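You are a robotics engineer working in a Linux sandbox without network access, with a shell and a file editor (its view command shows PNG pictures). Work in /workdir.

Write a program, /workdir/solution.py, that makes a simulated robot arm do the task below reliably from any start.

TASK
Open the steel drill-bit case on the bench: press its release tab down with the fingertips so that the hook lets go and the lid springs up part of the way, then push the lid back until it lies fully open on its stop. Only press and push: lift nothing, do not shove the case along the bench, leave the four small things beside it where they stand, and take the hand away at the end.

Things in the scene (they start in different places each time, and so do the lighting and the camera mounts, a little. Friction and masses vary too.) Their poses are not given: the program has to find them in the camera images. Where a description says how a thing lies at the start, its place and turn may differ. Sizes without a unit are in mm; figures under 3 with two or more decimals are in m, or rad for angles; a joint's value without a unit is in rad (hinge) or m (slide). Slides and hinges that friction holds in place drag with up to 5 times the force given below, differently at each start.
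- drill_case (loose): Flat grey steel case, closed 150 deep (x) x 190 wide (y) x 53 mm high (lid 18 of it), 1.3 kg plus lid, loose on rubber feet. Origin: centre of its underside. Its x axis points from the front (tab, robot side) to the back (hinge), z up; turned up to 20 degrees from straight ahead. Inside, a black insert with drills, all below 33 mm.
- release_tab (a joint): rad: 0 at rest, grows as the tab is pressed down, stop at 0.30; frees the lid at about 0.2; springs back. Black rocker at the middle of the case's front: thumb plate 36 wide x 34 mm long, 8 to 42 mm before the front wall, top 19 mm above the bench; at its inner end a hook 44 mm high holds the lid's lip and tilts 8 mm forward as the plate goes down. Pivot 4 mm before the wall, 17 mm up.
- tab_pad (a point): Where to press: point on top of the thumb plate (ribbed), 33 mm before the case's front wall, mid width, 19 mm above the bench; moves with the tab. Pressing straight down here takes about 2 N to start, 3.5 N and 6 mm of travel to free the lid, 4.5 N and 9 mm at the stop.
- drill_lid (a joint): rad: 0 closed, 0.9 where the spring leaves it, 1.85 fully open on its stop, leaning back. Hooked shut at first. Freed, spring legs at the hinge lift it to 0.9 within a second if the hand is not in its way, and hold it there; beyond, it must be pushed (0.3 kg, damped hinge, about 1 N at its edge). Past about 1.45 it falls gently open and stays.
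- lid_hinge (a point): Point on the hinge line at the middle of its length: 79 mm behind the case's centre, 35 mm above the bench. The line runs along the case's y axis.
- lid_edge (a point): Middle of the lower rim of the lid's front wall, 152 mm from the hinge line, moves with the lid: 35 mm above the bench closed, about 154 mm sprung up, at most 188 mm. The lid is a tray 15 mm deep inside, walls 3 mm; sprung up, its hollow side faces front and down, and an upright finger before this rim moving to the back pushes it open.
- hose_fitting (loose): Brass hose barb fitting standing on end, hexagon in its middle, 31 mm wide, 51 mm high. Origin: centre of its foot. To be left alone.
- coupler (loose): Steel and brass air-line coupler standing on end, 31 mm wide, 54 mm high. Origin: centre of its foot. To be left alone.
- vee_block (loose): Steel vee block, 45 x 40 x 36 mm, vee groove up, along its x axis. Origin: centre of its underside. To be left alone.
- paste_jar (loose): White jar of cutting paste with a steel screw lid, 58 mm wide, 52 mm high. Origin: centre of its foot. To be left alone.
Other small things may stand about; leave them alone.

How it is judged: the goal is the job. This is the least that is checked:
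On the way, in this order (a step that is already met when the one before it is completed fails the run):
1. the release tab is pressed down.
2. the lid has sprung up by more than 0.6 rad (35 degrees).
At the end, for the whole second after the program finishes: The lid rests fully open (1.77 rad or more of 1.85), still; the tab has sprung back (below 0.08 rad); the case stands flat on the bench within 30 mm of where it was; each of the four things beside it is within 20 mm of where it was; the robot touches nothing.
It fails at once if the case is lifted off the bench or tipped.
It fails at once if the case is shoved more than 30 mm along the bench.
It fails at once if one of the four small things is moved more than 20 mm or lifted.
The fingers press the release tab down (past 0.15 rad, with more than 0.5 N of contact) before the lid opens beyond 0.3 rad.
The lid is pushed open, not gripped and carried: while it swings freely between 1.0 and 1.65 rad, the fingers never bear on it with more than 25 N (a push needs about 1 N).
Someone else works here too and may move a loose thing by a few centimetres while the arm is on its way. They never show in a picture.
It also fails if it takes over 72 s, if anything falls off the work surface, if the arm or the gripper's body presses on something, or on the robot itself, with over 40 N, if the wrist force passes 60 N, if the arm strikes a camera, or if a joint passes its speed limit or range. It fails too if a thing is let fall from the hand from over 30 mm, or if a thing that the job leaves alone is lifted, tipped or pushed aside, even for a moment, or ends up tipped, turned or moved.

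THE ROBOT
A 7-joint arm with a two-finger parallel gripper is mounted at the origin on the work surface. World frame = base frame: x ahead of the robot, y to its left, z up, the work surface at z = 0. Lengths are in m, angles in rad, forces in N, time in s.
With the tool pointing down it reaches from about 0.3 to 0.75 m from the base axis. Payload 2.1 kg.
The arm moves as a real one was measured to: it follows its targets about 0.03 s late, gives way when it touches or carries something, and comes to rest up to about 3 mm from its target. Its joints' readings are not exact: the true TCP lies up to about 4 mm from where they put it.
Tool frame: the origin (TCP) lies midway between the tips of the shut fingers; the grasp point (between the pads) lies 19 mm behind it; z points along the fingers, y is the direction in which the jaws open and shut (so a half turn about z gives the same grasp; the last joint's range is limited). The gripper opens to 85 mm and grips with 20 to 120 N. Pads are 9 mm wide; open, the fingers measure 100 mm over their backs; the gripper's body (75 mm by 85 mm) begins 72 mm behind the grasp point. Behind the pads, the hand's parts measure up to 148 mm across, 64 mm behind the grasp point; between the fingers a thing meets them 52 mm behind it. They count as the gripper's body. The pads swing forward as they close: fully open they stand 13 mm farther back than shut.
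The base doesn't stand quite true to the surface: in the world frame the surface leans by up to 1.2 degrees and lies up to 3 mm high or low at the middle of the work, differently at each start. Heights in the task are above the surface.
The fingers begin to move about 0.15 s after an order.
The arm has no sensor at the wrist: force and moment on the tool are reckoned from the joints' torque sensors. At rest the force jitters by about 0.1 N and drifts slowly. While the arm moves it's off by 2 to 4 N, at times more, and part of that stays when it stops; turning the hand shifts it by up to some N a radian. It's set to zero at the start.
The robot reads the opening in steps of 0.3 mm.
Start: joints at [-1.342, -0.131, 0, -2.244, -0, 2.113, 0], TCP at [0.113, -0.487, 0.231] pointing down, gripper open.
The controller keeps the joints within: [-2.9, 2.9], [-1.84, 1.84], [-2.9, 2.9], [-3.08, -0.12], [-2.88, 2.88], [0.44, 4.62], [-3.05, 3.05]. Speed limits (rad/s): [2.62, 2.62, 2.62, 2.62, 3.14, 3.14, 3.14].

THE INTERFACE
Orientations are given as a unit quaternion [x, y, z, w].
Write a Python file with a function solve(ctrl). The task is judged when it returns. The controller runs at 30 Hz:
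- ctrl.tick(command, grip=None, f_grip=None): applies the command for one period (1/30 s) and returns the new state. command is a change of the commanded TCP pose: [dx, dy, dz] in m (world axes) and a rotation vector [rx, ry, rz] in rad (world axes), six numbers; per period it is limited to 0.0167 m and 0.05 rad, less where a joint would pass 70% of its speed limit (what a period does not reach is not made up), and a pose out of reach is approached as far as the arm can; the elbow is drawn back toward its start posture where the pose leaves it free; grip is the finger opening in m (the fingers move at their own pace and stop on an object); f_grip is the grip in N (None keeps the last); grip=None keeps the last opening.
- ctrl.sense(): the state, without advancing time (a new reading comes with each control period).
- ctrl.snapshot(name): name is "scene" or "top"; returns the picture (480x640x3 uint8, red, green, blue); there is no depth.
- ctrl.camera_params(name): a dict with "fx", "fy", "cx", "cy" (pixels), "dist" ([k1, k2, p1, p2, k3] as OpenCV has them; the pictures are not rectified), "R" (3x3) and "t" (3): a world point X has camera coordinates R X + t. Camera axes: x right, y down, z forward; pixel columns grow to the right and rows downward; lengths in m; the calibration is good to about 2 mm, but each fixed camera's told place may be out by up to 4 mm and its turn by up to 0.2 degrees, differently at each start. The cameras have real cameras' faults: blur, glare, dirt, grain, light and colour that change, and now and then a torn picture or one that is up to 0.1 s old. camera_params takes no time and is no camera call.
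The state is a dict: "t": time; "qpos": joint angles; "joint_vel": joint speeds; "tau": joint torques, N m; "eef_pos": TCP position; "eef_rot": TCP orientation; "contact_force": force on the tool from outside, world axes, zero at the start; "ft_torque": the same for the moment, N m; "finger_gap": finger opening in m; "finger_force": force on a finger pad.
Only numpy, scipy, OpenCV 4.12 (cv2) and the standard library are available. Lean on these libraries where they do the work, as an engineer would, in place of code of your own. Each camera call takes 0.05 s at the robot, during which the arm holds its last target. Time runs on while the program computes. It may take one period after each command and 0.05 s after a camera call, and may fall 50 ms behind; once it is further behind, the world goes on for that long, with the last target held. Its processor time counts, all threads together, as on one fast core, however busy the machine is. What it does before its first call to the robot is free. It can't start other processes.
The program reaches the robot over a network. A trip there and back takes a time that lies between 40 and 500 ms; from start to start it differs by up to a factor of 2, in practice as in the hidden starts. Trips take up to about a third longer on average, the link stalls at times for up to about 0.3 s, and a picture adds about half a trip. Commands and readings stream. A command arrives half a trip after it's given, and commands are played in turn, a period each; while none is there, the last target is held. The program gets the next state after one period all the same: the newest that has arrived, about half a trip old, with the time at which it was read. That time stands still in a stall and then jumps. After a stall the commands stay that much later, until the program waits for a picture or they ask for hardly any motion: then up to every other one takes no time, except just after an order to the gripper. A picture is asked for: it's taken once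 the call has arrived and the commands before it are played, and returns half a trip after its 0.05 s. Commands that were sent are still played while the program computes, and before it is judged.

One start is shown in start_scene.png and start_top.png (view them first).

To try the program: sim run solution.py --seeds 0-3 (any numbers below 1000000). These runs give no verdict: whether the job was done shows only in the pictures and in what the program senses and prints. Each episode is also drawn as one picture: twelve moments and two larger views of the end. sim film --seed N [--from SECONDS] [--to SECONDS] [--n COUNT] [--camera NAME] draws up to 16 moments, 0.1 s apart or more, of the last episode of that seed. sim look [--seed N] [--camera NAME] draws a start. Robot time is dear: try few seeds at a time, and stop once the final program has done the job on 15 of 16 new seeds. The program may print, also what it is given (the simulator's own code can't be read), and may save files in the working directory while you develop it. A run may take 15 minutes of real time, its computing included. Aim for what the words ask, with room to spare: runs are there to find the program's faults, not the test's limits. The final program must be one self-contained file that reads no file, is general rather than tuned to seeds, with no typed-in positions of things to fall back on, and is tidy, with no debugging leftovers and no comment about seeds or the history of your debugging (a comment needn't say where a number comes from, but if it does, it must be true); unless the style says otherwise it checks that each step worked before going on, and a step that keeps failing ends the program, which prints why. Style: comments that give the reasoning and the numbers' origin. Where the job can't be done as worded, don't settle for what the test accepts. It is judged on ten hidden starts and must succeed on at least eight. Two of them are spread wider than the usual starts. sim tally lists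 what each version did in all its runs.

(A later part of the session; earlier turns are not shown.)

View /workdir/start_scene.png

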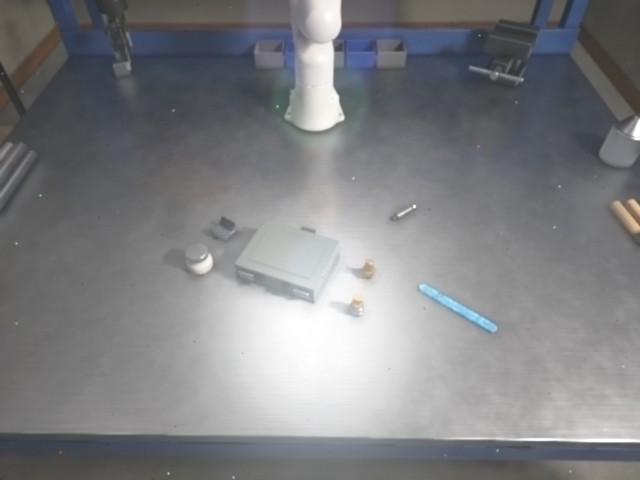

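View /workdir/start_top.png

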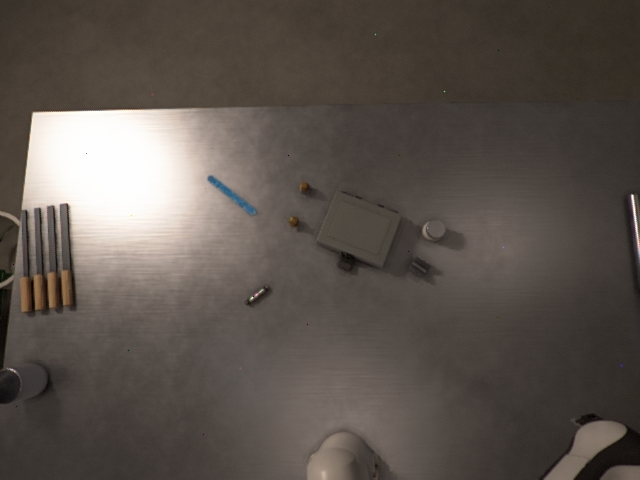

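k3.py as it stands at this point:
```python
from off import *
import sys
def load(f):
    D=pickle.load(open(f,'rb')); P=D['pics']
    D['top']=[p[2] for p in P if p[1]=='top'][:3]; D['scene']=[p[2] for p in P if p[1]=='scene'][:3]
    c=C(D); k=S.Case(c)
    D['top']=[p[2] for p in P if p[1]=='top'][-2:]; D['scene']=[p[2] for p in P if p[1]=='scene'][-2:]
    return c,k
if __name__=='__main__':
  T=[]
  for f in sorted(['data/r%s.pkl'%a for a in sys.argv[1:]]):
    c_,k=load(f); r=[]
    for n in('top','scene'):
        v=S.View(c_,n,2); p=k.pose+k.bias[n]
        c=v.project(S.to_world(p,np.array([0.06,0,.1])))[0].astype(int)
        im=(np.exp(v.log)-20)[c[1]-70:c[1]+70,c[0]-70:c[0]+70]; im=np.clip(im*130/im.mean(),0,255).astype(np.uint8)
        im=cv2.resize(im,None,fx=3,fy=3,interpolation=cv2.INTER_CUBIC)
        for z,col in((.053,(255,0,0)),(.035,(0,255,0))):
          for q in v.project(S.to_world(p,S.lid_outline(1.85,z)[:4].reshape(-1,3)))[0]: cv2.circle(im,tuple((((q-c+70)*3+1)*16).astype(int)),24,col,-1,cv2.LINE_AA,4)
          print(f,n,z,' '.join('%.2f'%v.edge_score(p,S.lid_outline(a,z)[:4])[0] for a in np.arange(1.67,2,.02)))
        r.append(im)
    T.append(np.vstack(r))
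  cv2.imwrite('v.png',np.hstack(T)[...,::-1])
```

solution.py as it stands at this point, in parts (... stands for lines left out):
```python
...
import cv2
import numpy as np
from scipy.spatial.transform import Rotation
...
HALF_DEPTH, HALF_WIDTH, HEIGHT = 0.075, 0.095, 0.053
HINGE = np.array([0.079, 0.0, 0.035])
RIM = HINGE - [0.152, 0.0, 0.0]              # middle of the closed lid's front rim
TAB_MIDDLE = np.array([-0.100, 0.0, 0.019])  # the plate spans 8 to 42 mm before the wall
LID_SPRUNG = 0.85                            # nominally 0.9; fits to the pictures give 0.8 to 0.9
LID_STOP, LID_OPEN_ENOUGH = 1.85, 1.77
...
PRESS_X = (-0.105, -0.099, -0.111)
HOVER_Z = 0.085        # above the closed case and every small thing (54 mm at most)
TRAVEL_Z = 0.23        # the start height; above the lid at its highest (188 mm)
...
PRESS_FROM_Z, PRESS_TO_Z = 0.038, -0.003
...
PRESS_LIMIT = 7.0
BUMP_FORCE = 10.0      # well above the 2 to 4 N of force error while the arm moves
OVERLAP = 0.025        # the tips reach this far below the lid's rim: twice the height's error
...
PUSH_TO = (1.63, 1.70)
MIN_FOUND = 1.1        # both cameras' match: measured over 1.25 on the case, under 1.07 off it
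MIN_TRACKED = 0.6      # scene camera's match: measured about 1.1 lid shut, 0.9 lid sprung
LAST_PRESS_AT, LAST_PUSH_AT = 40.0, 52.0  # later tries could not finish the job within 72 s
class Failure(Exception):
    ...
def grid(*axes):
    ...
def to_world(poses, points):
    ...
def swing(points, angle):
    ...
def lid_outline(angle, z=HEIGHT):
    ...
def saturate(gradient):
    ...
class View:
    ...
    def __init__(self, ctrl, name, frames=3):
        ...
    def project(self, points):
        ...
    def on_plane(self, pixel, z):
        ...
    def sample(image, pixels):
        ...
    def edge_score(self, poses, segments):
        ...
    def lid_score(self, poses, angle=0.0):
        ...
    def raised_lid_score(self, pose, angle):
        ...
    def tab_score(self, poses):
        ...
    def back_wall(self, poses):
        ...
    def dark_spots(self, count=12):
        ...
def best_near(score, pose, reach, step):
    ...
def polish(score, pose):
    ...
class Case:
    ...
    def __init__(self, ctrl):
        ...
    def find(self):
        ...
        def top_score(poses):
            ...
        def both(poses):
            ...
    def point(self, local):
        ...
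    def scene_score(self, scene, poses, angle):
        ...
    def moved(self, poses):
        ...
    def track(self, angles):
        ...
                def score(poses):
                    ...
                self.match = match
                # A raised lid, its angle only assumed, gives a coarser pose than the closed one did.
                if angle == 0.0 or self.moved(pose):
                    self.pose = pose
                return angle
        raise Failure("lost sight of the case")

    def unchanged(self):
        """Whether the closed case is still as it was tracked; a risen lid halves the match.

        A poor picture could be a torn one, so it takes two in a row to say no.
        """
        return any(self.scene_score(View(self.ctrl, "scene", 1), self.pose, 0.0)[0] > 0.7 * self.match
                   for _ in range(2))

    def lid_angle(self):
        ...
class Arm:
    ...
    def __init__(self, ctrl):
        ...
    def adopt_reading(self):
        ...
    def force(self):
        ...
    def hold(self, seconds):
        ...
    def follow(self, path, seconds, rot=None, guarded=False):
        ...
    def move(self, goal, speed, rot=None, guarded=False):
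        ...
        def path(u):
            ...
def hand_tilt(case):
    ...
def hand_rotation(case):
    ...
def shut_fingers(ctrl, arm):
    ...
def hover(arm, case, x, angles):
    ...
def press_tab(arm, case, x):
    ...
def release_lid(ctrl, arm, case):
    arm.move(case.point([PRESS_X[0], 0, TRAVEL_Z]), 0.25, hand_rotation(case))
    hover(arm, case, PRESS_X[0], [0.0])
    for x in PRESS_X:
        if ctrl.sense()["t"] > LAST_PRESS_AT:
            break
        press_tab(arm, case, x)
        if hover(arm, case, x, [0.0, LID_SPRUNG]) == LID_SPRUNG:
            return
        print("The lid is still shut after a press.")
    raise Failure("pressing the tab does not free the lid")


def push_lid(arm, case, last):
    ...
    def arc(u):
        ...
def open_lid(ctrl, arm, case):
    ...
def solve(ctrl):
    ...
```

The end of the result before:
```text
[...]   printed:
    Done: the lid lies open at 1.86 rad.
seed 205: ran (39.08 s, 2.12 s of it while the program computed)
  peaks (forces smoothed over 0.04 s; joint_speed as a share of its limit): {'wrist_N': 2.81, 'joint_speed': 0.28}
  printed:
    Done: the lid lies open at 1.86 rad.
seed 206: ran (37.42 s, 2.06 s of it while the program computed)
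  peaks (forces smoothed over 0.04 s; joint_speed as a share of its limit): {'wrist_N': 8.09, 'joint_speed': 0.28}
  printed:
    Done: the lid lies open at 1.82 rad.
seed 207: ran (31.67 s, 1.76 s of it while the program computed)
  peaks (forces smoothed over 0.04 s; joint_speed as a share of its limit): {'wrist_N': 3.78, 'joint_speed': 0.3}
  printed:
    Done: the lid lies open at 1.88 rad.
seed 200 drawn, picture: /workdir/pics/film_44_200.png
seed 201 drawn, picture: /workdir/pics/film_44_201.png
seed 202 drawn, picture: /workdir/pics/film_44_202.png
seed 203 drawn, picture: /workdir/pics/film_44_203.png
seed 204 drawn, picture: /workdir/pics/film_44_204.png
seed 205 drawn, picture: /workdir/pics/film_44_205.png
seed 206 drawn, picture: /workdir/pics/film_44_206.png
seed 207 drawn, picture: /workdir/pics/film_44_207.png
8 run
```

```bash
cd /workdir; cat solution.py hook.py > dev.py; sim run dev.py --seeds 201,206
```

View /workdir/pics/film_44_201.png

```text
seed 201: ran (39.36 s, 1.48 s of it while the program computed)
  peaks (forces smoothed over 0.04 s; joint_speed as a share of its limit): {'wrist_N': 8.48, 'joint_speed': 0.31}
  printed:
    4.3 find (np.True_, array([0.615, 0.118, 0.459]), array([1.5, 0.3, 0. ]))
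    10.9 track (0.0, array([0., 0., 0.]), 1.22)
    28.2 track (0.85, array([0., 0., 0.]), 0.87)
    37.9 lid_angle 1.83
    Done: the lid lies open at 1.83 rad.
    z/F/match 38.7/0.8/1.01 35.8/0.8/1.01 32.7/0.8/1.01 29.7/1.5/1.01 26.7/1.2/1.01 23.9/1.7/1.01 20.7/1.3/1.01 18.1/2.6/1.01 17.2/3.0/1.01 15.6/3.6/1.01 14.3/4.3/1.01 12.8/4.5/0.72 11.7/4.5/0.51 11.7/4.5/0.52
    q4min -2.51 q6 2.98 q7 0.53
    id 87698
seed 206: ran (39.04 s, 2.32 s of it while the program computed)
  peaks (forces smoothed over 0.04 s; joint_speed as a share of its limit): {'wrist_N': 9.51, 'joint_speed': 0.29}
  printed:
    4.2 find (np.True_, array([ 0.632, -0.039,  0.027]), array([ 3.4, -1.6, -7.5]))
    10.6 track (0.0, array([  0.,   1., -10.]), 1.09)
    28.2 track (0.85, array([0., 0., 0.]), 1.14)
    37.6 lid_angle 1.82
    Done: the lid lies open at 1.82 rad.
    z/F/match 38.6/1.3/1.01 35.7/0.5/1.02 32.7/0.2/1.01 29.7/0.7/1.04 26.7/-0.8/1.04 23.9/1.2/1.04 20.8/1.6/1.03 17.9/2.5/1.04 15.3/2.7/1.03 12.5/2.8/0.94 11.6/3.1/0.79 10.3/3.6/0.73 9.1/4.3/0.77 8.2/8.0/0.76 8.1/9.4/0.74
    q4min -2.52 q6 3.02 q7 0.23
    id 96674
seed 201 drawn, picture: /workdir/pics/film_46_201.png
seed 206 drawn, picture: /workdir/pics/film_46_206.png
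2 run
```

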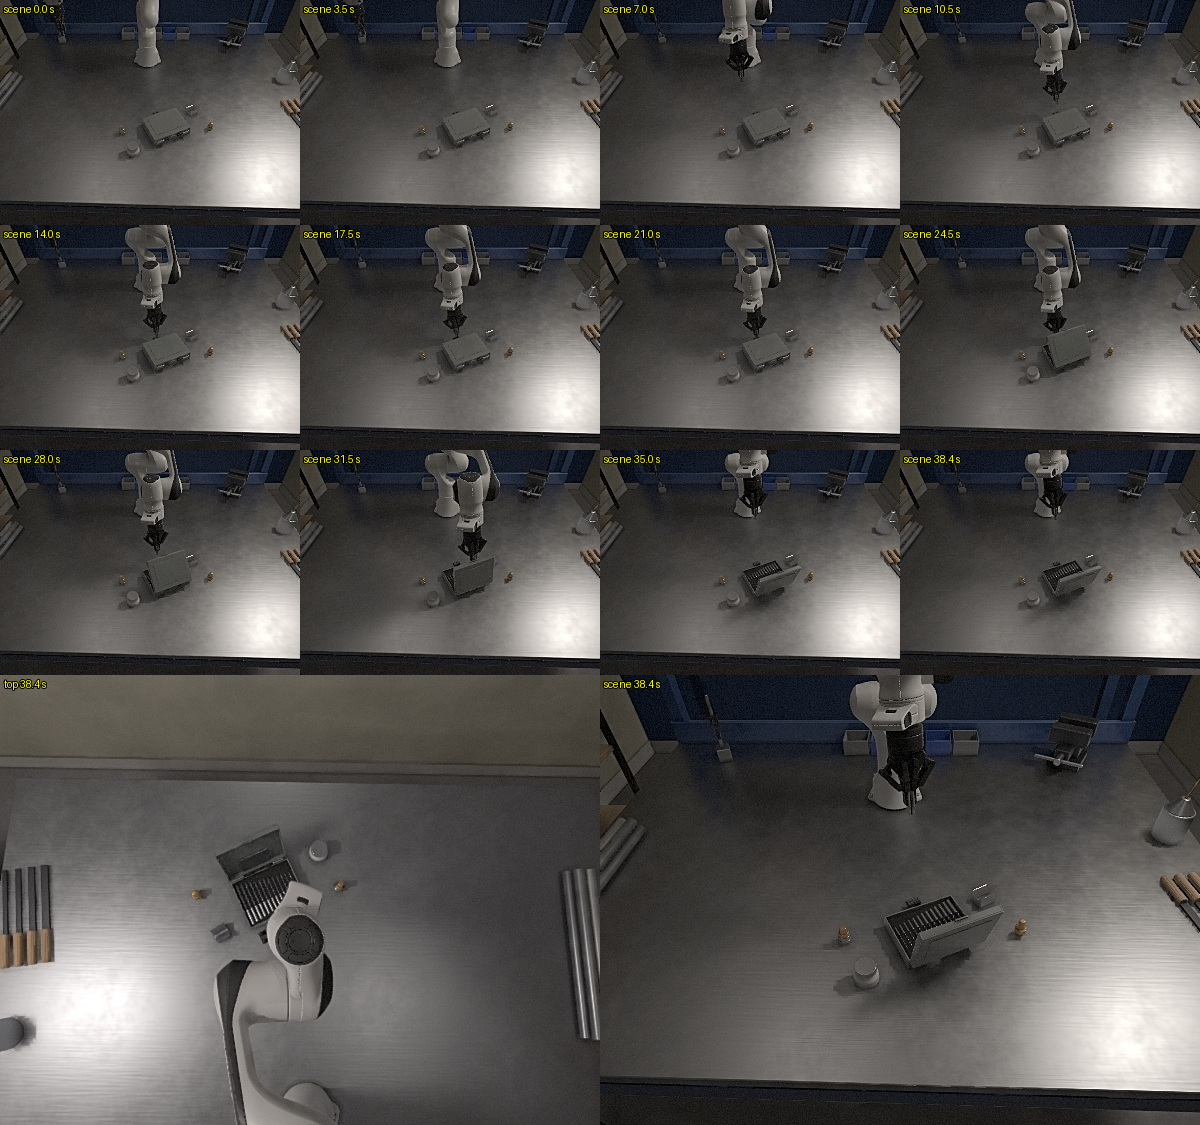

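```bash
cd /workdir; cat > k6.py <<'E'
from k3 import *
c,k=load('data/r87698.pkl'); q=c.d['q']; p=k.pose; R=S.Rotation.from_euler('z',-p[2])
for r in q[(q[:,0]>28)&(q[:,0]<35.5)][::3]:
    print('%.2f'%r[0],(R.apply(r[8:11]-[p[0],p[1],0])*1e3).round(0),R.apply(r[11:14]).round(1))
E
python3 k6.py; sim film --seed 201 --from 29.4 --to 33.9 --n 16
```

```text
28.26 [-105.    0.   86.] [-1.1 -0.   0.9]
28.35 [-105.    0.   86.] [-1.  -0.1  1. ]
28.47 [-105.    0.   86.] [-1.1 -0.1  1. ]
28.56 [-105.    0.   86.] [-1.2 -0.1  0.9]
28.66 [-104.    0.   86.] [-2.5  0.1  0.1]
28.76 [-97.   0.  88.] [-1.7 -0.6  0.7]
28.88 [-84.   0.  90.] [-1.  -0.3  1.5]
28.95 [-75.   0.  91.] [-1.4  0.3  0.2]
29.05 [-64.  -0.  94.] [-1.3 -0.3  0.5]
29.15 [-53.   0.  96.] [-0.5 -0.5 -0.5]
29.26 [-46.   0.  97.] [-0.2  0.2  0.2]
29.38 [-44.  -0.  97.] [-1.1 -0.2  0.5]
29.43 [-44.  -0.  97.] [-1.1 -0.3  0.4]
29.53 [-44.  -0.  97.] [-0.7 -0.4  0.5]
29.62 [-44.  -0.  97.] [-1.  -0.8  0.3]
29.77 [-42.  -0.  99.] [-1.  -0.1  0.3]
29.88 [-41.  -0. 101.] [ 0.  -0.4  0.5]
29.97 [-39.  -0. 103.] [-0.4 -1.4 -0.2]
30.07 [-37.  -0. 105.] [-1.6 -0.9 -0.1]
30.17 [-35.  -0. 108.] [-1.3 -1.5 -0.6]
30.27 [-33.  -0. 111.] [-1.2 -0.8 -0.3]
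30.30 [-32.  -0. 112.] [-1.6 -0.6 -0.4]
30.39 [-30.  -0. 115.] [-1.  -0.2 -1.1]
30.57 [-25.   0. 121.] [ 0.2 -0.2  0.3]
30.67 [-22.   0. 124.] [ 0.  -0.2 -1. ]
30.75 [-19.   0. 126.] [-2.   0.7 -2.2]
30.86 [-16.   0. 129.] [-3.7 -0.2  0.5]
30.97 [-10.   0. 133.] [-2.4 -0.2 -0. ]
31.05 [ -6.   0. 136.] [-2.7 -0.4 -0.5]
31.15 [ -2.   0. 139.] [-2.5  0.  -1. ]
31.27 [  4.   0. 142.] [-1.8 -0.6 -0. ]
31.32 [  7.   0. 144.] [-0.9 -0.   1. ]
31.43 [ 13.   0. 147.] [-1.7 -1.3  0.2]
31.50 [ 17.  -0. 149.] [-1.6 -0.2  0.1]
31.64 [ 24.  -0. 152.] [-0.9 -0.7 -0.4]
31.77 [ 31.  -0. 155.] [-0.5 -2.  -1.1]
31.88 [ 37.   0. 156.] [-1.3 -1.4 -0.7]
31.93 [ 40.   0. 157.] [-1.2 -0.7  0.3]
31.98 [ 42.   0. 158.] [-2.3 -2.   1.2]
32.17 [ 51.   0. 160.] [-1.2 -0.3  0.1]
32.24 [ 55.   0. 160.] [-1.2 -0.5  1.5]
32.37 [ 60.   0. 161.] [-0.6 -0.9 -0.4]
32.47 [ 65.   0. 162.] [ 0.1 -0.4  0.4]
32.56 [ 69.   0. 162.] [-0.8 -1.   0.6]
32.66 [ 72.   0. 162.] [-1.4 -1.4  0.6]
32.77 [ 76.   0. 163.] [-0.4 -1.6  0.3]
32.88 [ 80.   0. 163.] [-0.8 -0.  -0.1]
32.98 [ 82.   0. 163.] [-1.2 -0.7 -0.3]
33.08 [ 85.   0. 162.] [-0.9 -0.4 -0. ]
33.17 [ 86.   0. 162.] [-1.   0.1  0.1]
33.26 [ 88.   0. 162.] [-1.3  0.3  0.1]
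33.37 [ 89.   0. 162.] [-1.4  0.3  0.2]
33.48 [ 89.   0. 162.] [-1.3 -0.   0.2]
33.55 [ 89.   0. 162.] [-1.2  0.1  0.4]
33.65 [ 86.  -0. 161.] [ 0.8 -0.1  0.3]
33.76 [ 75.  -1. 161.] [1.  0.5 0.2]
33.86 [ 61.  -1. 163.] [ 0.5 -1.   1.1]
33.94 [ 51.  -1. 163.] [ 0.2 -0.9  1.2]
34.05 [ 41.  -1. 163.] [-0.2 -0.7  0.5]
34.15 [ 39.  -0. 162.] [ 0.4 -0.3 -0.3]
34.25 [ 38.  -1. 163.] [ 2.2 -0.4 -0.8]
34.34 [ 35.  -1. 166.] [ 1.8 -0.3 -1.5]
34.47 [ 22.  -3. 176.] [ 1.1 -0.9  0.2]
34.58 [  6.  -4. 188.] [ 0.7 -0.3 -1.1]
34.67 [-10.  -4. 199.] [0.4 0.1 0. ]
34.76 [-26.  -5. 210.] [ 0.4 -1.1 -0.8]
34.81 [-36.  -5. 217.] [-0.3 -0.7 -0.9]
34.91 [-55.  -5. 230.] [-0.3 -0.9  0. ]
35.08 [-86.  -4. 252.] [ 0.4 -1.8  0.7]
35.17 [-100.   -3.  261.] [-1.3 -1.2  0.2]
35.26 [-112.   -2.  270.] [-0.5 -0.5 -0.1]
35.34 [-120.   -1.  275.] [-0.8 -0.5  1. ]
35.46 [-127.    0.  280.] [ 0.2 -1.2 -0.1]
picture: /workdir/pics/part_0_201.png
```

View /workdir/pics/part_0_201.png

```bash
cd /workdir; cat > k6.py <<'E'
from k3 import *
for f in ('87698','96674','59715','36573','78673'):
  c,k=load('data/r%s.pkl'%f); q=c.d['q']; p=k.pose; R=S.Rotation.from_euler('z',-p[2])
  d=np.linalg.norm(q[4:,11:14]-q[:-4,11:14],axis=1); d[q[4:,0]<q[-1,0]-8]=0; i=d.argmax()+4; print(f)
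  for r in q[i-5:i+4]: print('  %.2f'%r[0],(R.apply(r[8:11]-[p[0],p[1],0])*1e3).round(0),R.apply(r[11:14]).round(1))
E
python3 k6.py
```

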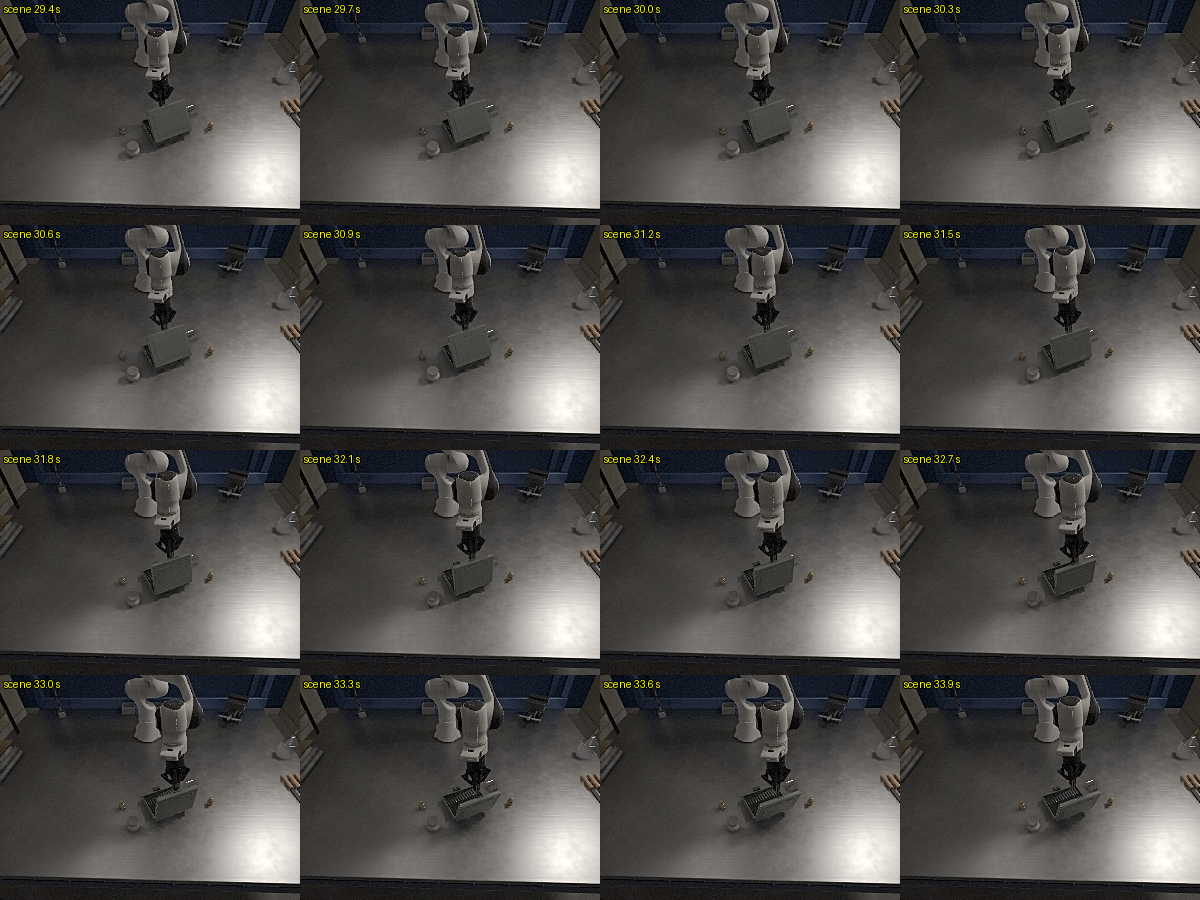

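```text
87698
  30.60 [-23.   0. 122.] [-0.1 -0.2 -0. ]
  30.63 [-22.   0. 123.] [ 0.2 -0.2  0.1]
  30.67 [-22.   0. 124.] [ 0.  -0.2 -1. ]
  30.68 [-21.   0. 125.] [-0.3  0.3 -1.1]
  30.72 [-20.   0. 126.] [-1.3  0.6 -0.9]
  30.75 [-19.   0. 126.] [-2.   0.7 -2.2]
  30.78 [-18.   0. 127.] [-1.7 -0.  -1.5]
  30.82 [-17.   0. 128.] [-2.7 -0.   0.2]
  30.86 [-16.   0. 129.] [-3.7 -0.2  0.5]
96674
  33.46 [ 89.   1. 162.] [-0.2 -0.  -0.4]
  33.49 [ 89.   1. 162.] [ 0.5  0.  -0.2]
  33.54 [ 88.   1. 162.] [ 2.2  0.6 -0.3]
  33.58 [ 86.   1. 161.] [ 2.8 -0.3 -0.6]
  33.59 [ 84.   1. 161.] [ 3.1 -0.3 -0.9]
  33.62 [ 82.   1. 161.] [ 3.8 -0.2 -0.9]
  33.65 [ 79.   1. 161.] [ 3.1 -0.2 -1. ]
  33.68 [ 75.   1. 161.] [ 3.  -0.5  0.6]
  33.74 [ 67.   1. 162.] [2.2 0.4 0.8]
59715
  27.72 [-105.   -1.   85.] [-0.4 -0.4 -0.6]
  27.75 [-105.   -1.   85.] [-0.7 -0.2 -0.7]
  27.78 [-104.   -1.   86.] [-1.4 -0.9 -1. ]
  27.86 [-101.   -0.   87.] [-2.7 -0.2 -1.3]
  27.89 [-98.  -0.  88.] [-2.  -1.5 -1.4]
  27.95 [-93.  -0.  89.] [-2.8 -2.4 -1.4]
  27.98 [-89.   0.  90.] [-2.5 -2.1 -1.9]
  28.02 [-85.   0.  90.] [-2.1 -1.4 -0.9]
  28.02 [-84.   0.  90.] [-2.5 -2.  -1.6]
36573
  23.28 [-90.   0.  89.] [-0.2  4.1  0.6]
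  23.29 [-89.   0.  89.] [-0.4  4.8  1.7]
  23.32 [-84.   0.  90.] [-1.   4.1  2.2]
  23.36 [-80.   0.  91.] [0.2 4.  1.2]
  23.43 [-72.   0.  92.] [ 1.   3.4 -0.1]
  23.46 [-68.   0.  93.] [ 2.   3.8 -0.7]
  23.51 [-62.   0.  94.] [ 1.1  4.3 -0.1]
  23.54 [-58.   0.  94.] [ 1.   3.6 -0.1]
  23.57 [-56.   0.  95.] [0.7 4.1 0.3]
78673
  31.43 [ 80.  -0. 161.] [-0.9 -2.6  0.1]
  31.48 [ 75.  -0. 161.] [-0.  -2.4  0.4]
  31.51 [ 70.  -0. 161.] [-1.6 -3.2  0.9]
  31.53 [ 67.  -0. 162.] [-2.2 -2.5  1.1]
  31.53 [ 67.  -0. 162.] [-2.2 -2.5  1.1]
  31.64 [ 52.   0. 163.] [-3.4 -2.8 -0. ]
  31.68 [ 48.   0. 163.] [-3.  -1.9 -0.1]
  31.72 [ 45.   0. 163.] [-2.7 -1.9  0.2]
  31.75 [ 42.   0. 162.] [-2.7 -2.3 -0.1]
```

```bash
cd /workdir; cat > k6.py <<'E'
from k3 import *
for f,t0,t1,st in (('87698',18,27.6,3),('59715',19,25,8)):
  c,k=load('data/r%s.pkl'%f); q=c.d['q']; p=k.pose; R=S.Rotation.from_euler('z',-p[2]); print(f)
  for r in q[(q[:,0]>t0)&(q[:,0]<t1)][::st]: print('  %.2f'%r[0],(R.apply(r[8:11]-[p[0],p[1],0])*1e3).round(1),R.apply(r[11:14]).round(1))
E
python3 k6.py; sim film --seed 201 --from 22.4 --to 26.9 --n 16 --camera top
```

```text
87698
  18.20 [-105.4    0.2   23.9] [-0.3 -0.5  1.6]
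  18.26 [-105.4    0.2   23.9] [-0.4 -0.5  1.6]
  18.39 [-105.4    0.2   23.9] [-0.3 -0.5  1.7]
  18.46 [-105.4    0.2   23.9] [-0.4 -0.5  1.6]
  19.11 [-1.051e+02 -1.000e-01  2.070e+01] [-0.6 -0.2  1.1]
  19.22 [-1.051e+02 -1.000e-01  2.070e+01] [-0.5 -0.1  1.2]
  19.32 [-1.051e+02 -1.000e-01  2.070e+01] [-0.6 -0.2  1.1]
  19.42 [-1.051e+02 -1.000e-01  2.070e+01] [-0.5 -0.2  1.2]
  19.99 [-1.057e+02  1.000e-01  1.810e+01] [-0.9  0.1  2.7]
  20.16 [-1.057e+02  1.000e-01  1.810e+01] [-0.9  0.1  2.7]
  20.27 [-1.057e+02  1.000e-01  1.810e+01] [-0.9  0.1  2.6]
  20.38 [-1.057e+02  1.000e-01  1.810e+01] [-0.9  0.1  2.7]
  20.97 [-1.057e+02  1.000e-01  1.720e+01] [-0.5  0.1  3. ]
  21.07 [-1.057e+02  1.000e-01  1.720e+01] [-0.6  0.1  3. ]
  21.20 [-1.057e+02  1.000e-01  1.720e+01] [-0.6  0.1  3. ]
  21.28 [-1.057e+02  1.000e-01  1.720e+01] [-0.7  0.1  3.1]
  21.93 [-105.7    0.2   15.6] [-1.1 -0.4  3.6]
  22.06 [-105.7    0.2   15.6] [-1.  -0.5  3.5]
  22.14 [-105.7    0.2   15.6] [-1.1 -0.4  3.5]
  22.69 [-105.6    0.2   14.3] [-1.7 -0.3  4.3]
  22.79 [-105.6    0.2   14.3] [-1.7 -0.4  4.2]
  22.94 [-105.6    0.2   14.3] [-1.7 -0.4  4.2]
  23.01 [-105.6    0.2   14.3] [-1.7 -0.4  4.2]
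  23.62 [-105.5    0.2   12.8] [-1.2  0.7  4.5]
  23.72 [-105.5    0.2   12.8] [-1.2  0.6  4.4]
  23.82 [-105.4    0.2   12.8] [-1.2  0.7  4.5]
  23.93 [-105.5    0.2   12.8] [-1.2  0.8  4.5]
  25.02 [-105.3    0.2   11.7] [-1.7  1.   4.5]
  25.11 [-105.3    0.2   11.7] [-1.7  1.   4.4]
  25.23 [-105.3    0.2   11.7] [-1.8  1.   4.4]
  25.32 [-105.2    0.2   11.8] [-2.4  1.4  3.9]
  25.36 [-1.052e+02  1.000e-01  1.230e+01] [-3.5  1.4  2.7]
  25.52 [-102.4   -0.6   27.5] [-0.7 -1.3 -1.5]
  25.62 [-101.7   -0.2   43.3] [ 0.1 -1.  -0.4]
  25.73 [-102.7   -0.4   62.6] [-0.3 -0.2 -0.3]
  25.82 [-103.5   -0.4   72.4] [-0.3 -0.4  1.3]
  25.93 [-103.8   -0.2   78.9] [-1.2 -0.9 -0.8]
  26.02 [-1.04e+02 -1.00e-01  8.53e+01] [-1.5 -1.  -0.6]
59715
  19.20 [-105.5   -0.    20.7] [-2.1 -1.3  2. ]
  19.45 [-105.5   -0.    20.7] [-2.  -1.3  1.9]
  20.21 [-105.6   -0.    19.9] [-1.7 -1.5  1.8]
  20.92 [-105.5   -0.    18.3] [-1.5 -1.8  2.1]
  21.17 [-105.5   -0.    18.3] [-1.5 -1.8  2.2]
  21.94 [-105.4   -0.    17. ] [-1.8 -1.7  2.4]
  22.70 [-105.3   -0.    15.6] [-1.5 -1.3  1.9]
  23.94 [-105.1    0.    14.2] [-2.4 -0.9  1.9]
  24.20 [-105.1    0.    14.3] [-2.4 -1.   1.9]
  24.51 [-101.8   -0.7   33.9] [-0.9 -1.8 -2.5]
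  24.76 [-102.6   -0.8   64.1] [-1.  -1.  -3.1]
picture: /workdir/pics/part_1_201.png
```

```bash
cd /workdir; cat > k6.py <<'E'
from k3 import *
for f in ('87698','59715','36573','78673','92622'):
  q=pickle.load(open('data/r%s.pkl'%f,'rb'))['q']; q=q[np.r_[True,np.diff(q[:,0])>.02]]
  t=np.arange(q[0,0],q[-1,0],1/30); P=np.stack([np.interp(t,q[:,0],q[:,i]) for i in (8,9,10)],1); v=np.linalg.norm(np.diff(P,axis=0),axis=1)*30
  print(f,(v[(t[1:]>3.8)&(t[1:]<8)][::2]*100).round().astype(int))
  if f=='87698': print([(round(a,2),round(b,2)) for a,b in zip(q[:-1,0],np.diff(q[:,0])) if .12<b<.4]); print((v[(t[1:]>33)&(t[1:]<36)]*100).round().astype(int))
E
python3 k6.py
```

```text
87698 [ 0  0  0  0  0  0  0  0  0  0  0  0  0  0  3  7 12 15 17 20 22 20 11 19
 32 40 39 35 39 40 40 40 40 16  4 18 54 63 50 36 32 38 42 41 36 32 30 29
 27 24 21 18 15 12  9  6  2  1  2  4  8 10 12]
[(np.float64(5.68), np.float64(0.27)), (np.float64(8.35), np.float64(0.12)), (np.float64(14.58), np.float64(0.12)), (np.float64(32.04), np.float64(0.12))]
[ 2  2  2  2  2  2  1  1  1  1  1  1  1  0  0  0  1  2  5  8  9 11 12 13
 14 14 13 12 11  9  7  6  4  2  0  0  1  2  4  7  9 12 15 15 17 18 19 20
 20 21 22 22 23 23 24 24 24 23 23 23 22 21 20 19 18 17 16 14 13 11 10  8
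  6  5  3  2  0  1  1  1]
59715 [ 0  0  0  0  0  0  0  0  0  0  0  0  0  0  0  0  0  0  2  8 12 16 18 20
 23 27 29 32 34 36 37 39 40 41 42 42 42 42 37 28 34 42 43 38 32 29 29 27
 24 21 17 14 11  8  4  0  2  3  6 10 11 12 13]
36573 [ 0  0  0  1  6 11 15 19 22 24 28 30 33 32 29 33 38 43 44 42 41 41 42 41
 40 38 36 34 32 30 27 24 21 18 15 11  7  3  0  2  3  5  7 10 11 13 14 15
 15 16 16 15 15 14 13 11  9  7  6  4  1  0  0]
78673 [ 0  0  0  0  0  0  0  0  0  0  0  0  0  2  7 14 19 22 25 28 31 28 26 35
 42 44 43 41 41 42 42 41 39 37 35 33 31 28 25 22 19 15 13  9  5  1  2  3
  5  8 10 12 13 14 14 15 16 16 15 15 14 12 11]
92622 [ 0  0  0  0  0  0  0  2  3  6 12 17 21 24 26 28 32 34 36 38 40 41 42 42
 43 42 42 42 40 39 38 36 34 31 29 27 23 21 18 15  5  5  5  5  1  1  1  4
  7  9 11 12 13 15 15 15 15 15 15 11 10 11 12]
```

```bash
cd /workdir; python3 - <<'E'
s=open('solution.py').read()
s=s.replace("""is still as it was tracked; a risen lid halves the match.

        A poor picture""","""is still as it was tracked.

        The match stays within a few percent while it is, and falls to 40 to 80 % once the lid is
        up. A poor picture""")
s=s.replace("[0] > 0.7 * self.match","[0] > 0.85 * self.match")
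s=s.replace("""    arm.move(case.point([PRESS_X[0], 0, TRAVEL_Z]), 0.25, hand""","""    # A moderate speed, because a stall of the link stops the arm dead.
    arm.move(case.point([PRESS_X[0], 0, TRAVEL_Z]), 0.18, hand""")
open('solution.py','w').write(s)
E
grep -n -A8 "def unchanged" solution.py; sim run solution.py --seeds 300-307 | grep -v printed;  sim run solution.py --seeds 308-315| grep -v printed; sim tally
```

```text
261:    def unchanged(self):
262-        """Whether the closed case is still as it was tracked.
263-
264-        The match stays within a few percent while it is, and falls to 40 to 80 % once the lid is
265-        up. A poor picture could be a torn one, so it takes two in a row to say no.
266-        """
267-        return any(self.scene_score(View(self.ctrl, "scene", 1), self.pose, 0.0)[0] > 0.85 * self.match
268-                   for _ in range(2))
269-
seed 300: ran (34.78 s, 1.71 s of it while the program computed)
  peaks (forces smoothed over 0.04 s; joint_speed as a share of its limit): {'wrist_N': 3.1, 'joint_speed': 0.31}
    Done: the lid lies open at 1.84 rad.
seed 301: ran (33.37 s, 1.77 s of it while the program computed)
  peaks (forces smoothed over 0.04 s; joint_speed as a share of its limit): {'wrist_N': 4.05, 'joint_speed': 0.24}
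    Done: the lid lies open at 1.87 rad.
seed 302: ran (37.08 s, 1.86 s of it while the program computed)
  peaks (forces smoothed over 0.04 s; joint_speed as a share of its limit): {'wrist_N': 3.29, 'joint_speed': 0.24}
    Done: the lid lies open at 1.83 rad.
seed 303: ran (36.61 s, 2.02 s of it while the program computed)
  peaks (forces smoothed over 0.04 s; joint_speed as a share of its limit): {'wrist_N': 3.07, 'joint_speed': 0.3}
    Done: the lid lies open at 1.84 rad.
seed 304: ran (40.23 s, 1.61 s of it while the program computed)
  peaks (forces smoothed over 0.04 s; joint_speed as a share of its limit): {'wrist_N': 5.41, 'joint_speed': 0.28}
    Done: the lid lies open at 1.85 rad.
seed 305: ran (41.37 s, 1.91 s of it while the program computed)
  peaks (forces smoothed over 0.04 s; joint_speed as a share of its limit): {'wrist_N': 3.26, 'joint_speed': 0.26}
    Done: the lid lies open at 1.85 rad.
seed 306: ran (34.14 s, 1.5 s of it while the program computed)
  peaks (forces smoothed over 0.04 s; joint_speed as a share of its limit): {'wrist_N': 4.23, 'joint_speed': 0.21}
    Done: the lid lies open at 1.83 rad.
seed 307: ran (39.41 s, 1.99 s of it while the program computed)
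  peaks (forces smoothed over 0.04 s; joint_speed as a share of its limit): {'wrist_N': 4.47, 'joint_speed': 0.29}
    Done: the lid lies open at 1.86 rad.
seed 300 drawn, picture: /workdir/pics/film_54_300.png
seed 301 drawn, picture: /workdir/pics/film_54_301.png
seed 302 drawn, picture: /workdir/pics/film_54_302.png
seed 303 drawn, picture: /workdir/pics/film_54_303.png
seed 304 drawn, picture: /workdir/pics/film_54_304.png
seed 305 drawn, picture: /workdir/pics/film_54_305.png
seed 306 drawn, picture: /workdir/pics/film_54_306.png
seed 307 drawn, picture: /workdir/pics/film_54_307.png
8 run
seed 308: ran (34.89 s, 1.93 s of it while the program computed)
  peaks (forces smoothed over 0.04 s; joint_speed as a share of its limit): {'wrist_N': 5.26, 'joint_speed': 0.28}
    Done: the lid lies open at 1.84 rad.
seed 309: ran (35.83 s, 1.93 s of it while the program computed)
  peaks (forces smoothed over 0.04 s; joint_speed as a share of its limit): {'wrist_N': 3.88, 'joint_speed': 0.29}
    Done: the lid lies open at 1.85 rad.
seed 310: ran (36.17 s, 1.78 s of it while the program computed)
  peaks (forces smoothed over 0.04 s; joint_speed as a share of its limit): {'wrist_N': 6.52, 'joint_speed': 0.27}
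    Done: the lid lies open at 1.87 rad.
seed 311: ran (35.23 s, 1.93 s of it while the program computed)
  peaks (forces smoothed over 0.04 s; joint_speed as a share of its limit): {'wrist_N': 3.62, 'joint_speed': 0.31}
    Done: the lid lies open at 1.85 rad.
seed 312: ran (38.88 s, 1.81 s of it while the program computed)
  peaks (forces smoothed over 0.04 s; joint_speed as a share of its limit): {'wrist_N': 3.0, 'joint_speed': 0.26}
    Done: the lid lies open at 1.87 rad.
seed 313: ran (37.84 s, 1.75 s of it while the program computed)
  peaks (forces smoothed over 0.04 s; joint_speed as a share of its limit): {'wrist_N': 3.46, 'joint_speed': 0.26}
    Done: the lid lies open at 1.83 rad.
seed 314: ran (36.13 s, 1.51 s of it while the program computed)
  peaks (forces smoothed over 0.04 s; joint_speed as a share of its limit): {'wrist_N': 2.99, 'joint_speed': 0.28}
    Done: the lid lies open at 1.84 rad.
seed 315: ran (38.1 s, 1.77 s of it while the program computed)
  peaks (forces smoothed over 0.04 s; joint_speed as a share of its limit): {'wrist_N': 3.52, 'joint_speed': 0.32}
    Done: the lid lies open at 1.85 rad.
seed 308 drawn, picture: /workdir/pics/film_62_308.png
seed 309 drawn, picture: /workdir/pics/film_62_309.png
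seed 310 drawn, picture: /workdir/pics/film_62_310.png
seed 311 drawn, picture: /workdir/pics/film_62_311.png
seed 312 drawn, picture: /workdir/pics/film_62_312.png
seed 313 drawn, picture: /workdir/pics/film_62_313.png
seed 314 drawn, picture: /workdir/pics/film_62_314.png
seed 315 drawn, picture: /workdir/pics/film_62_315.png
8 run
version 1, grab.py: 4 runs, on seeds 0-3; peak wrist force 0 N, highest fall 0 mm, largest shift of a thing to be left alone 0 mm
version 2, grab.py: 16 runs, on seeds 4-19; peak wrist force 0 N, highest fall 0 mm, largest shift of a thing to be left alone 0 mm
version 3, exp.py: 2 runs, on seeds 0-1; peak wrist force 12 N, highest fall 0 mm, largest shift of a thing to be left alone 0 mm
version 4, dev.py: 4 runs, on seeds 5,11,14,16; peak wrist force 4 N, highest fall 0 mm, largest shift of a thing to be left alone 0 mm
version 5, dev.py: 6 runs, on seeds 100-105; peak wrist force 4 N, highest fall 0 mm, largest shift of a thing to be left alone 0 mm
version 6, dev.py: 4 runs, on seeds 102,106-108; peak wrist force 4 N, highest fall 0 mm, largest shift of a thing to be left alone 0 mm
version 7, solution.py: 8 runs, on seeds 200-207; peak wrist force 9 N, highest fall 0 mm, largest shift of a thing to be left alone 0 mm
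version 8, dev.py: 2 runs, on seeds 201,206; peak wrist force 10 N, highest fall 0 mm, largest shift of a thing to be left alone 0 mm
version 9, solution.py as it stands: 16 runs, on seeds 300-315; peak wrist force 6 N, highest fall 0 mm, largest shift of a thing to be left alone 0 mm
```

```bash
cd /workdir; python3 - <<'E'
import cv2,glob,numpy as np
T=[]
for f in sorted(glob.glob('pics/film_*_3[01][0-9].png')):
    im=cv2.imread(f)
    a=cv2.resize(im[70:180,65:245],(360,220),interpolation=cv2.INTER_CUBIC); b=im[675+140:675+360,730:1090]
    t=np.clip(np.hstack([a,b])*1.4,0,255).astype(np.uint8); cv2.putText(t,f[-7:-4],(4,18),0,.6,(0,255,255),2); T.append(t)
for k in (0,1): cv2.imwrite('v%d.png'%k,np.vstack([np.hstack(T[i:i+2]) for i in range(8*k,8*k+8,2)]))
E
```

View /workdir/v0.png

View /workdir/v1.png

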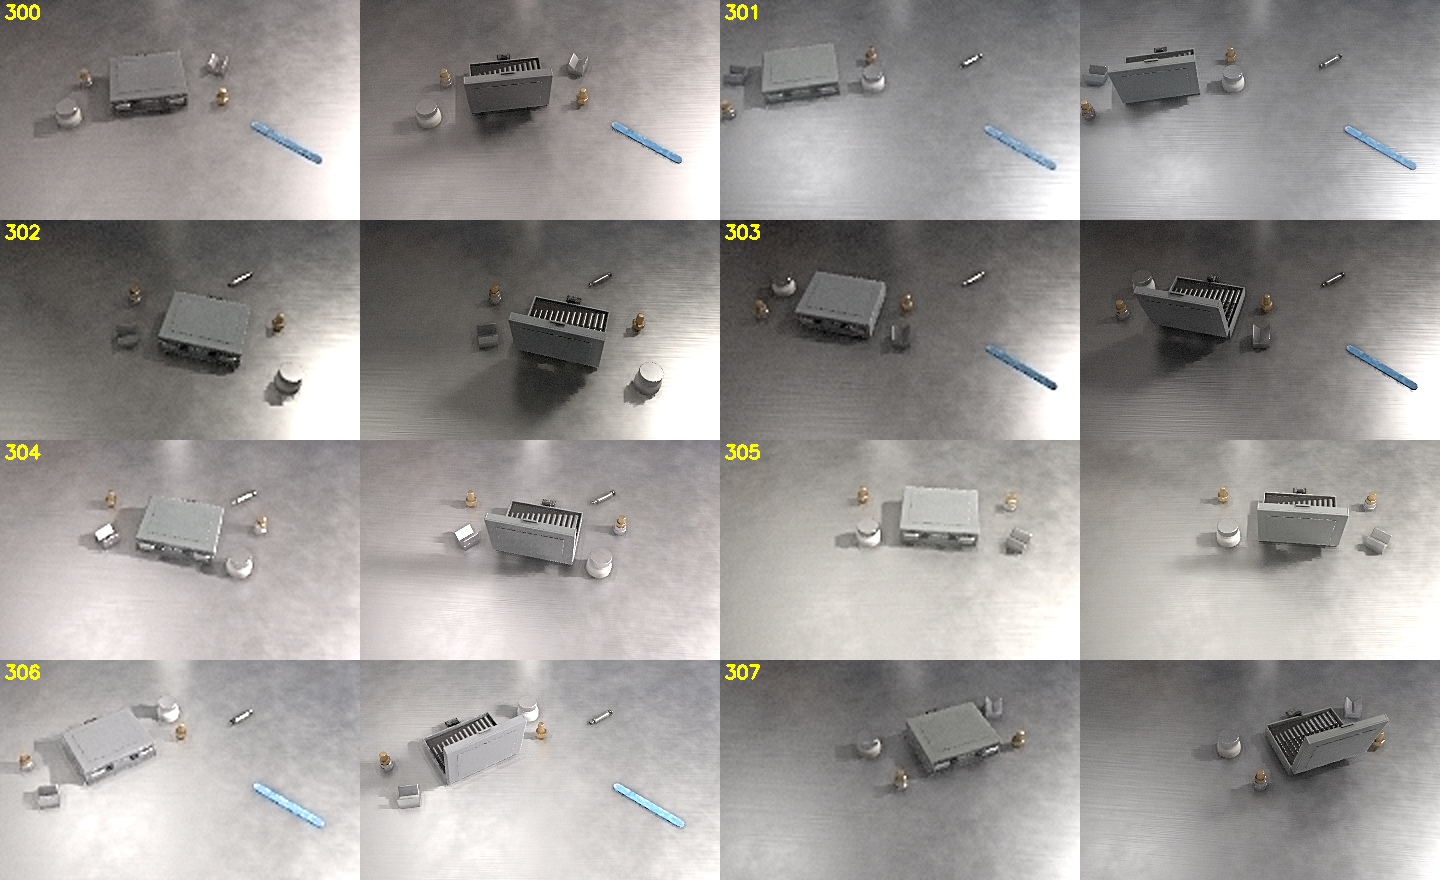

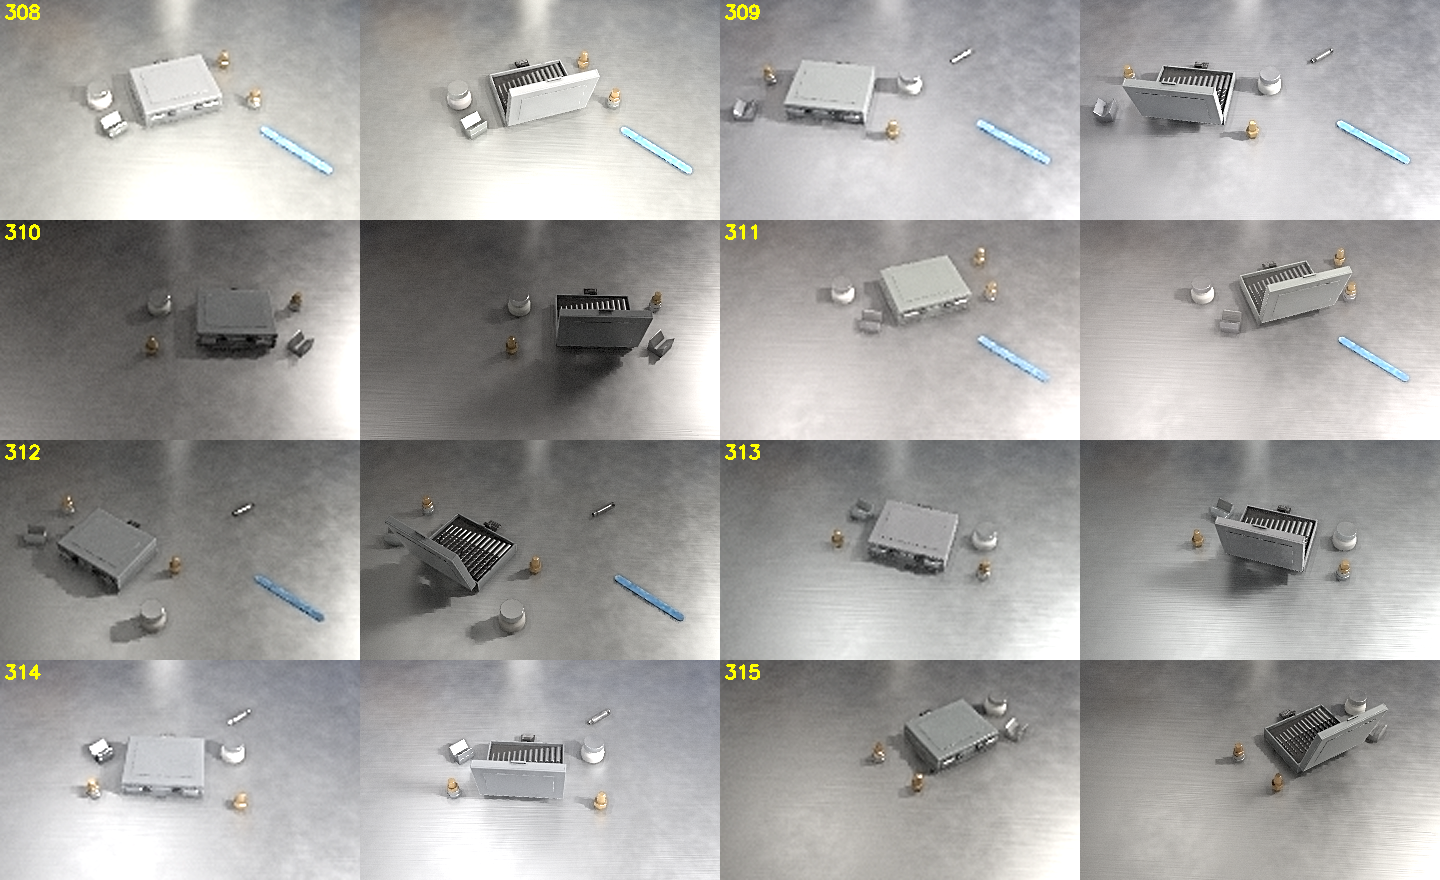

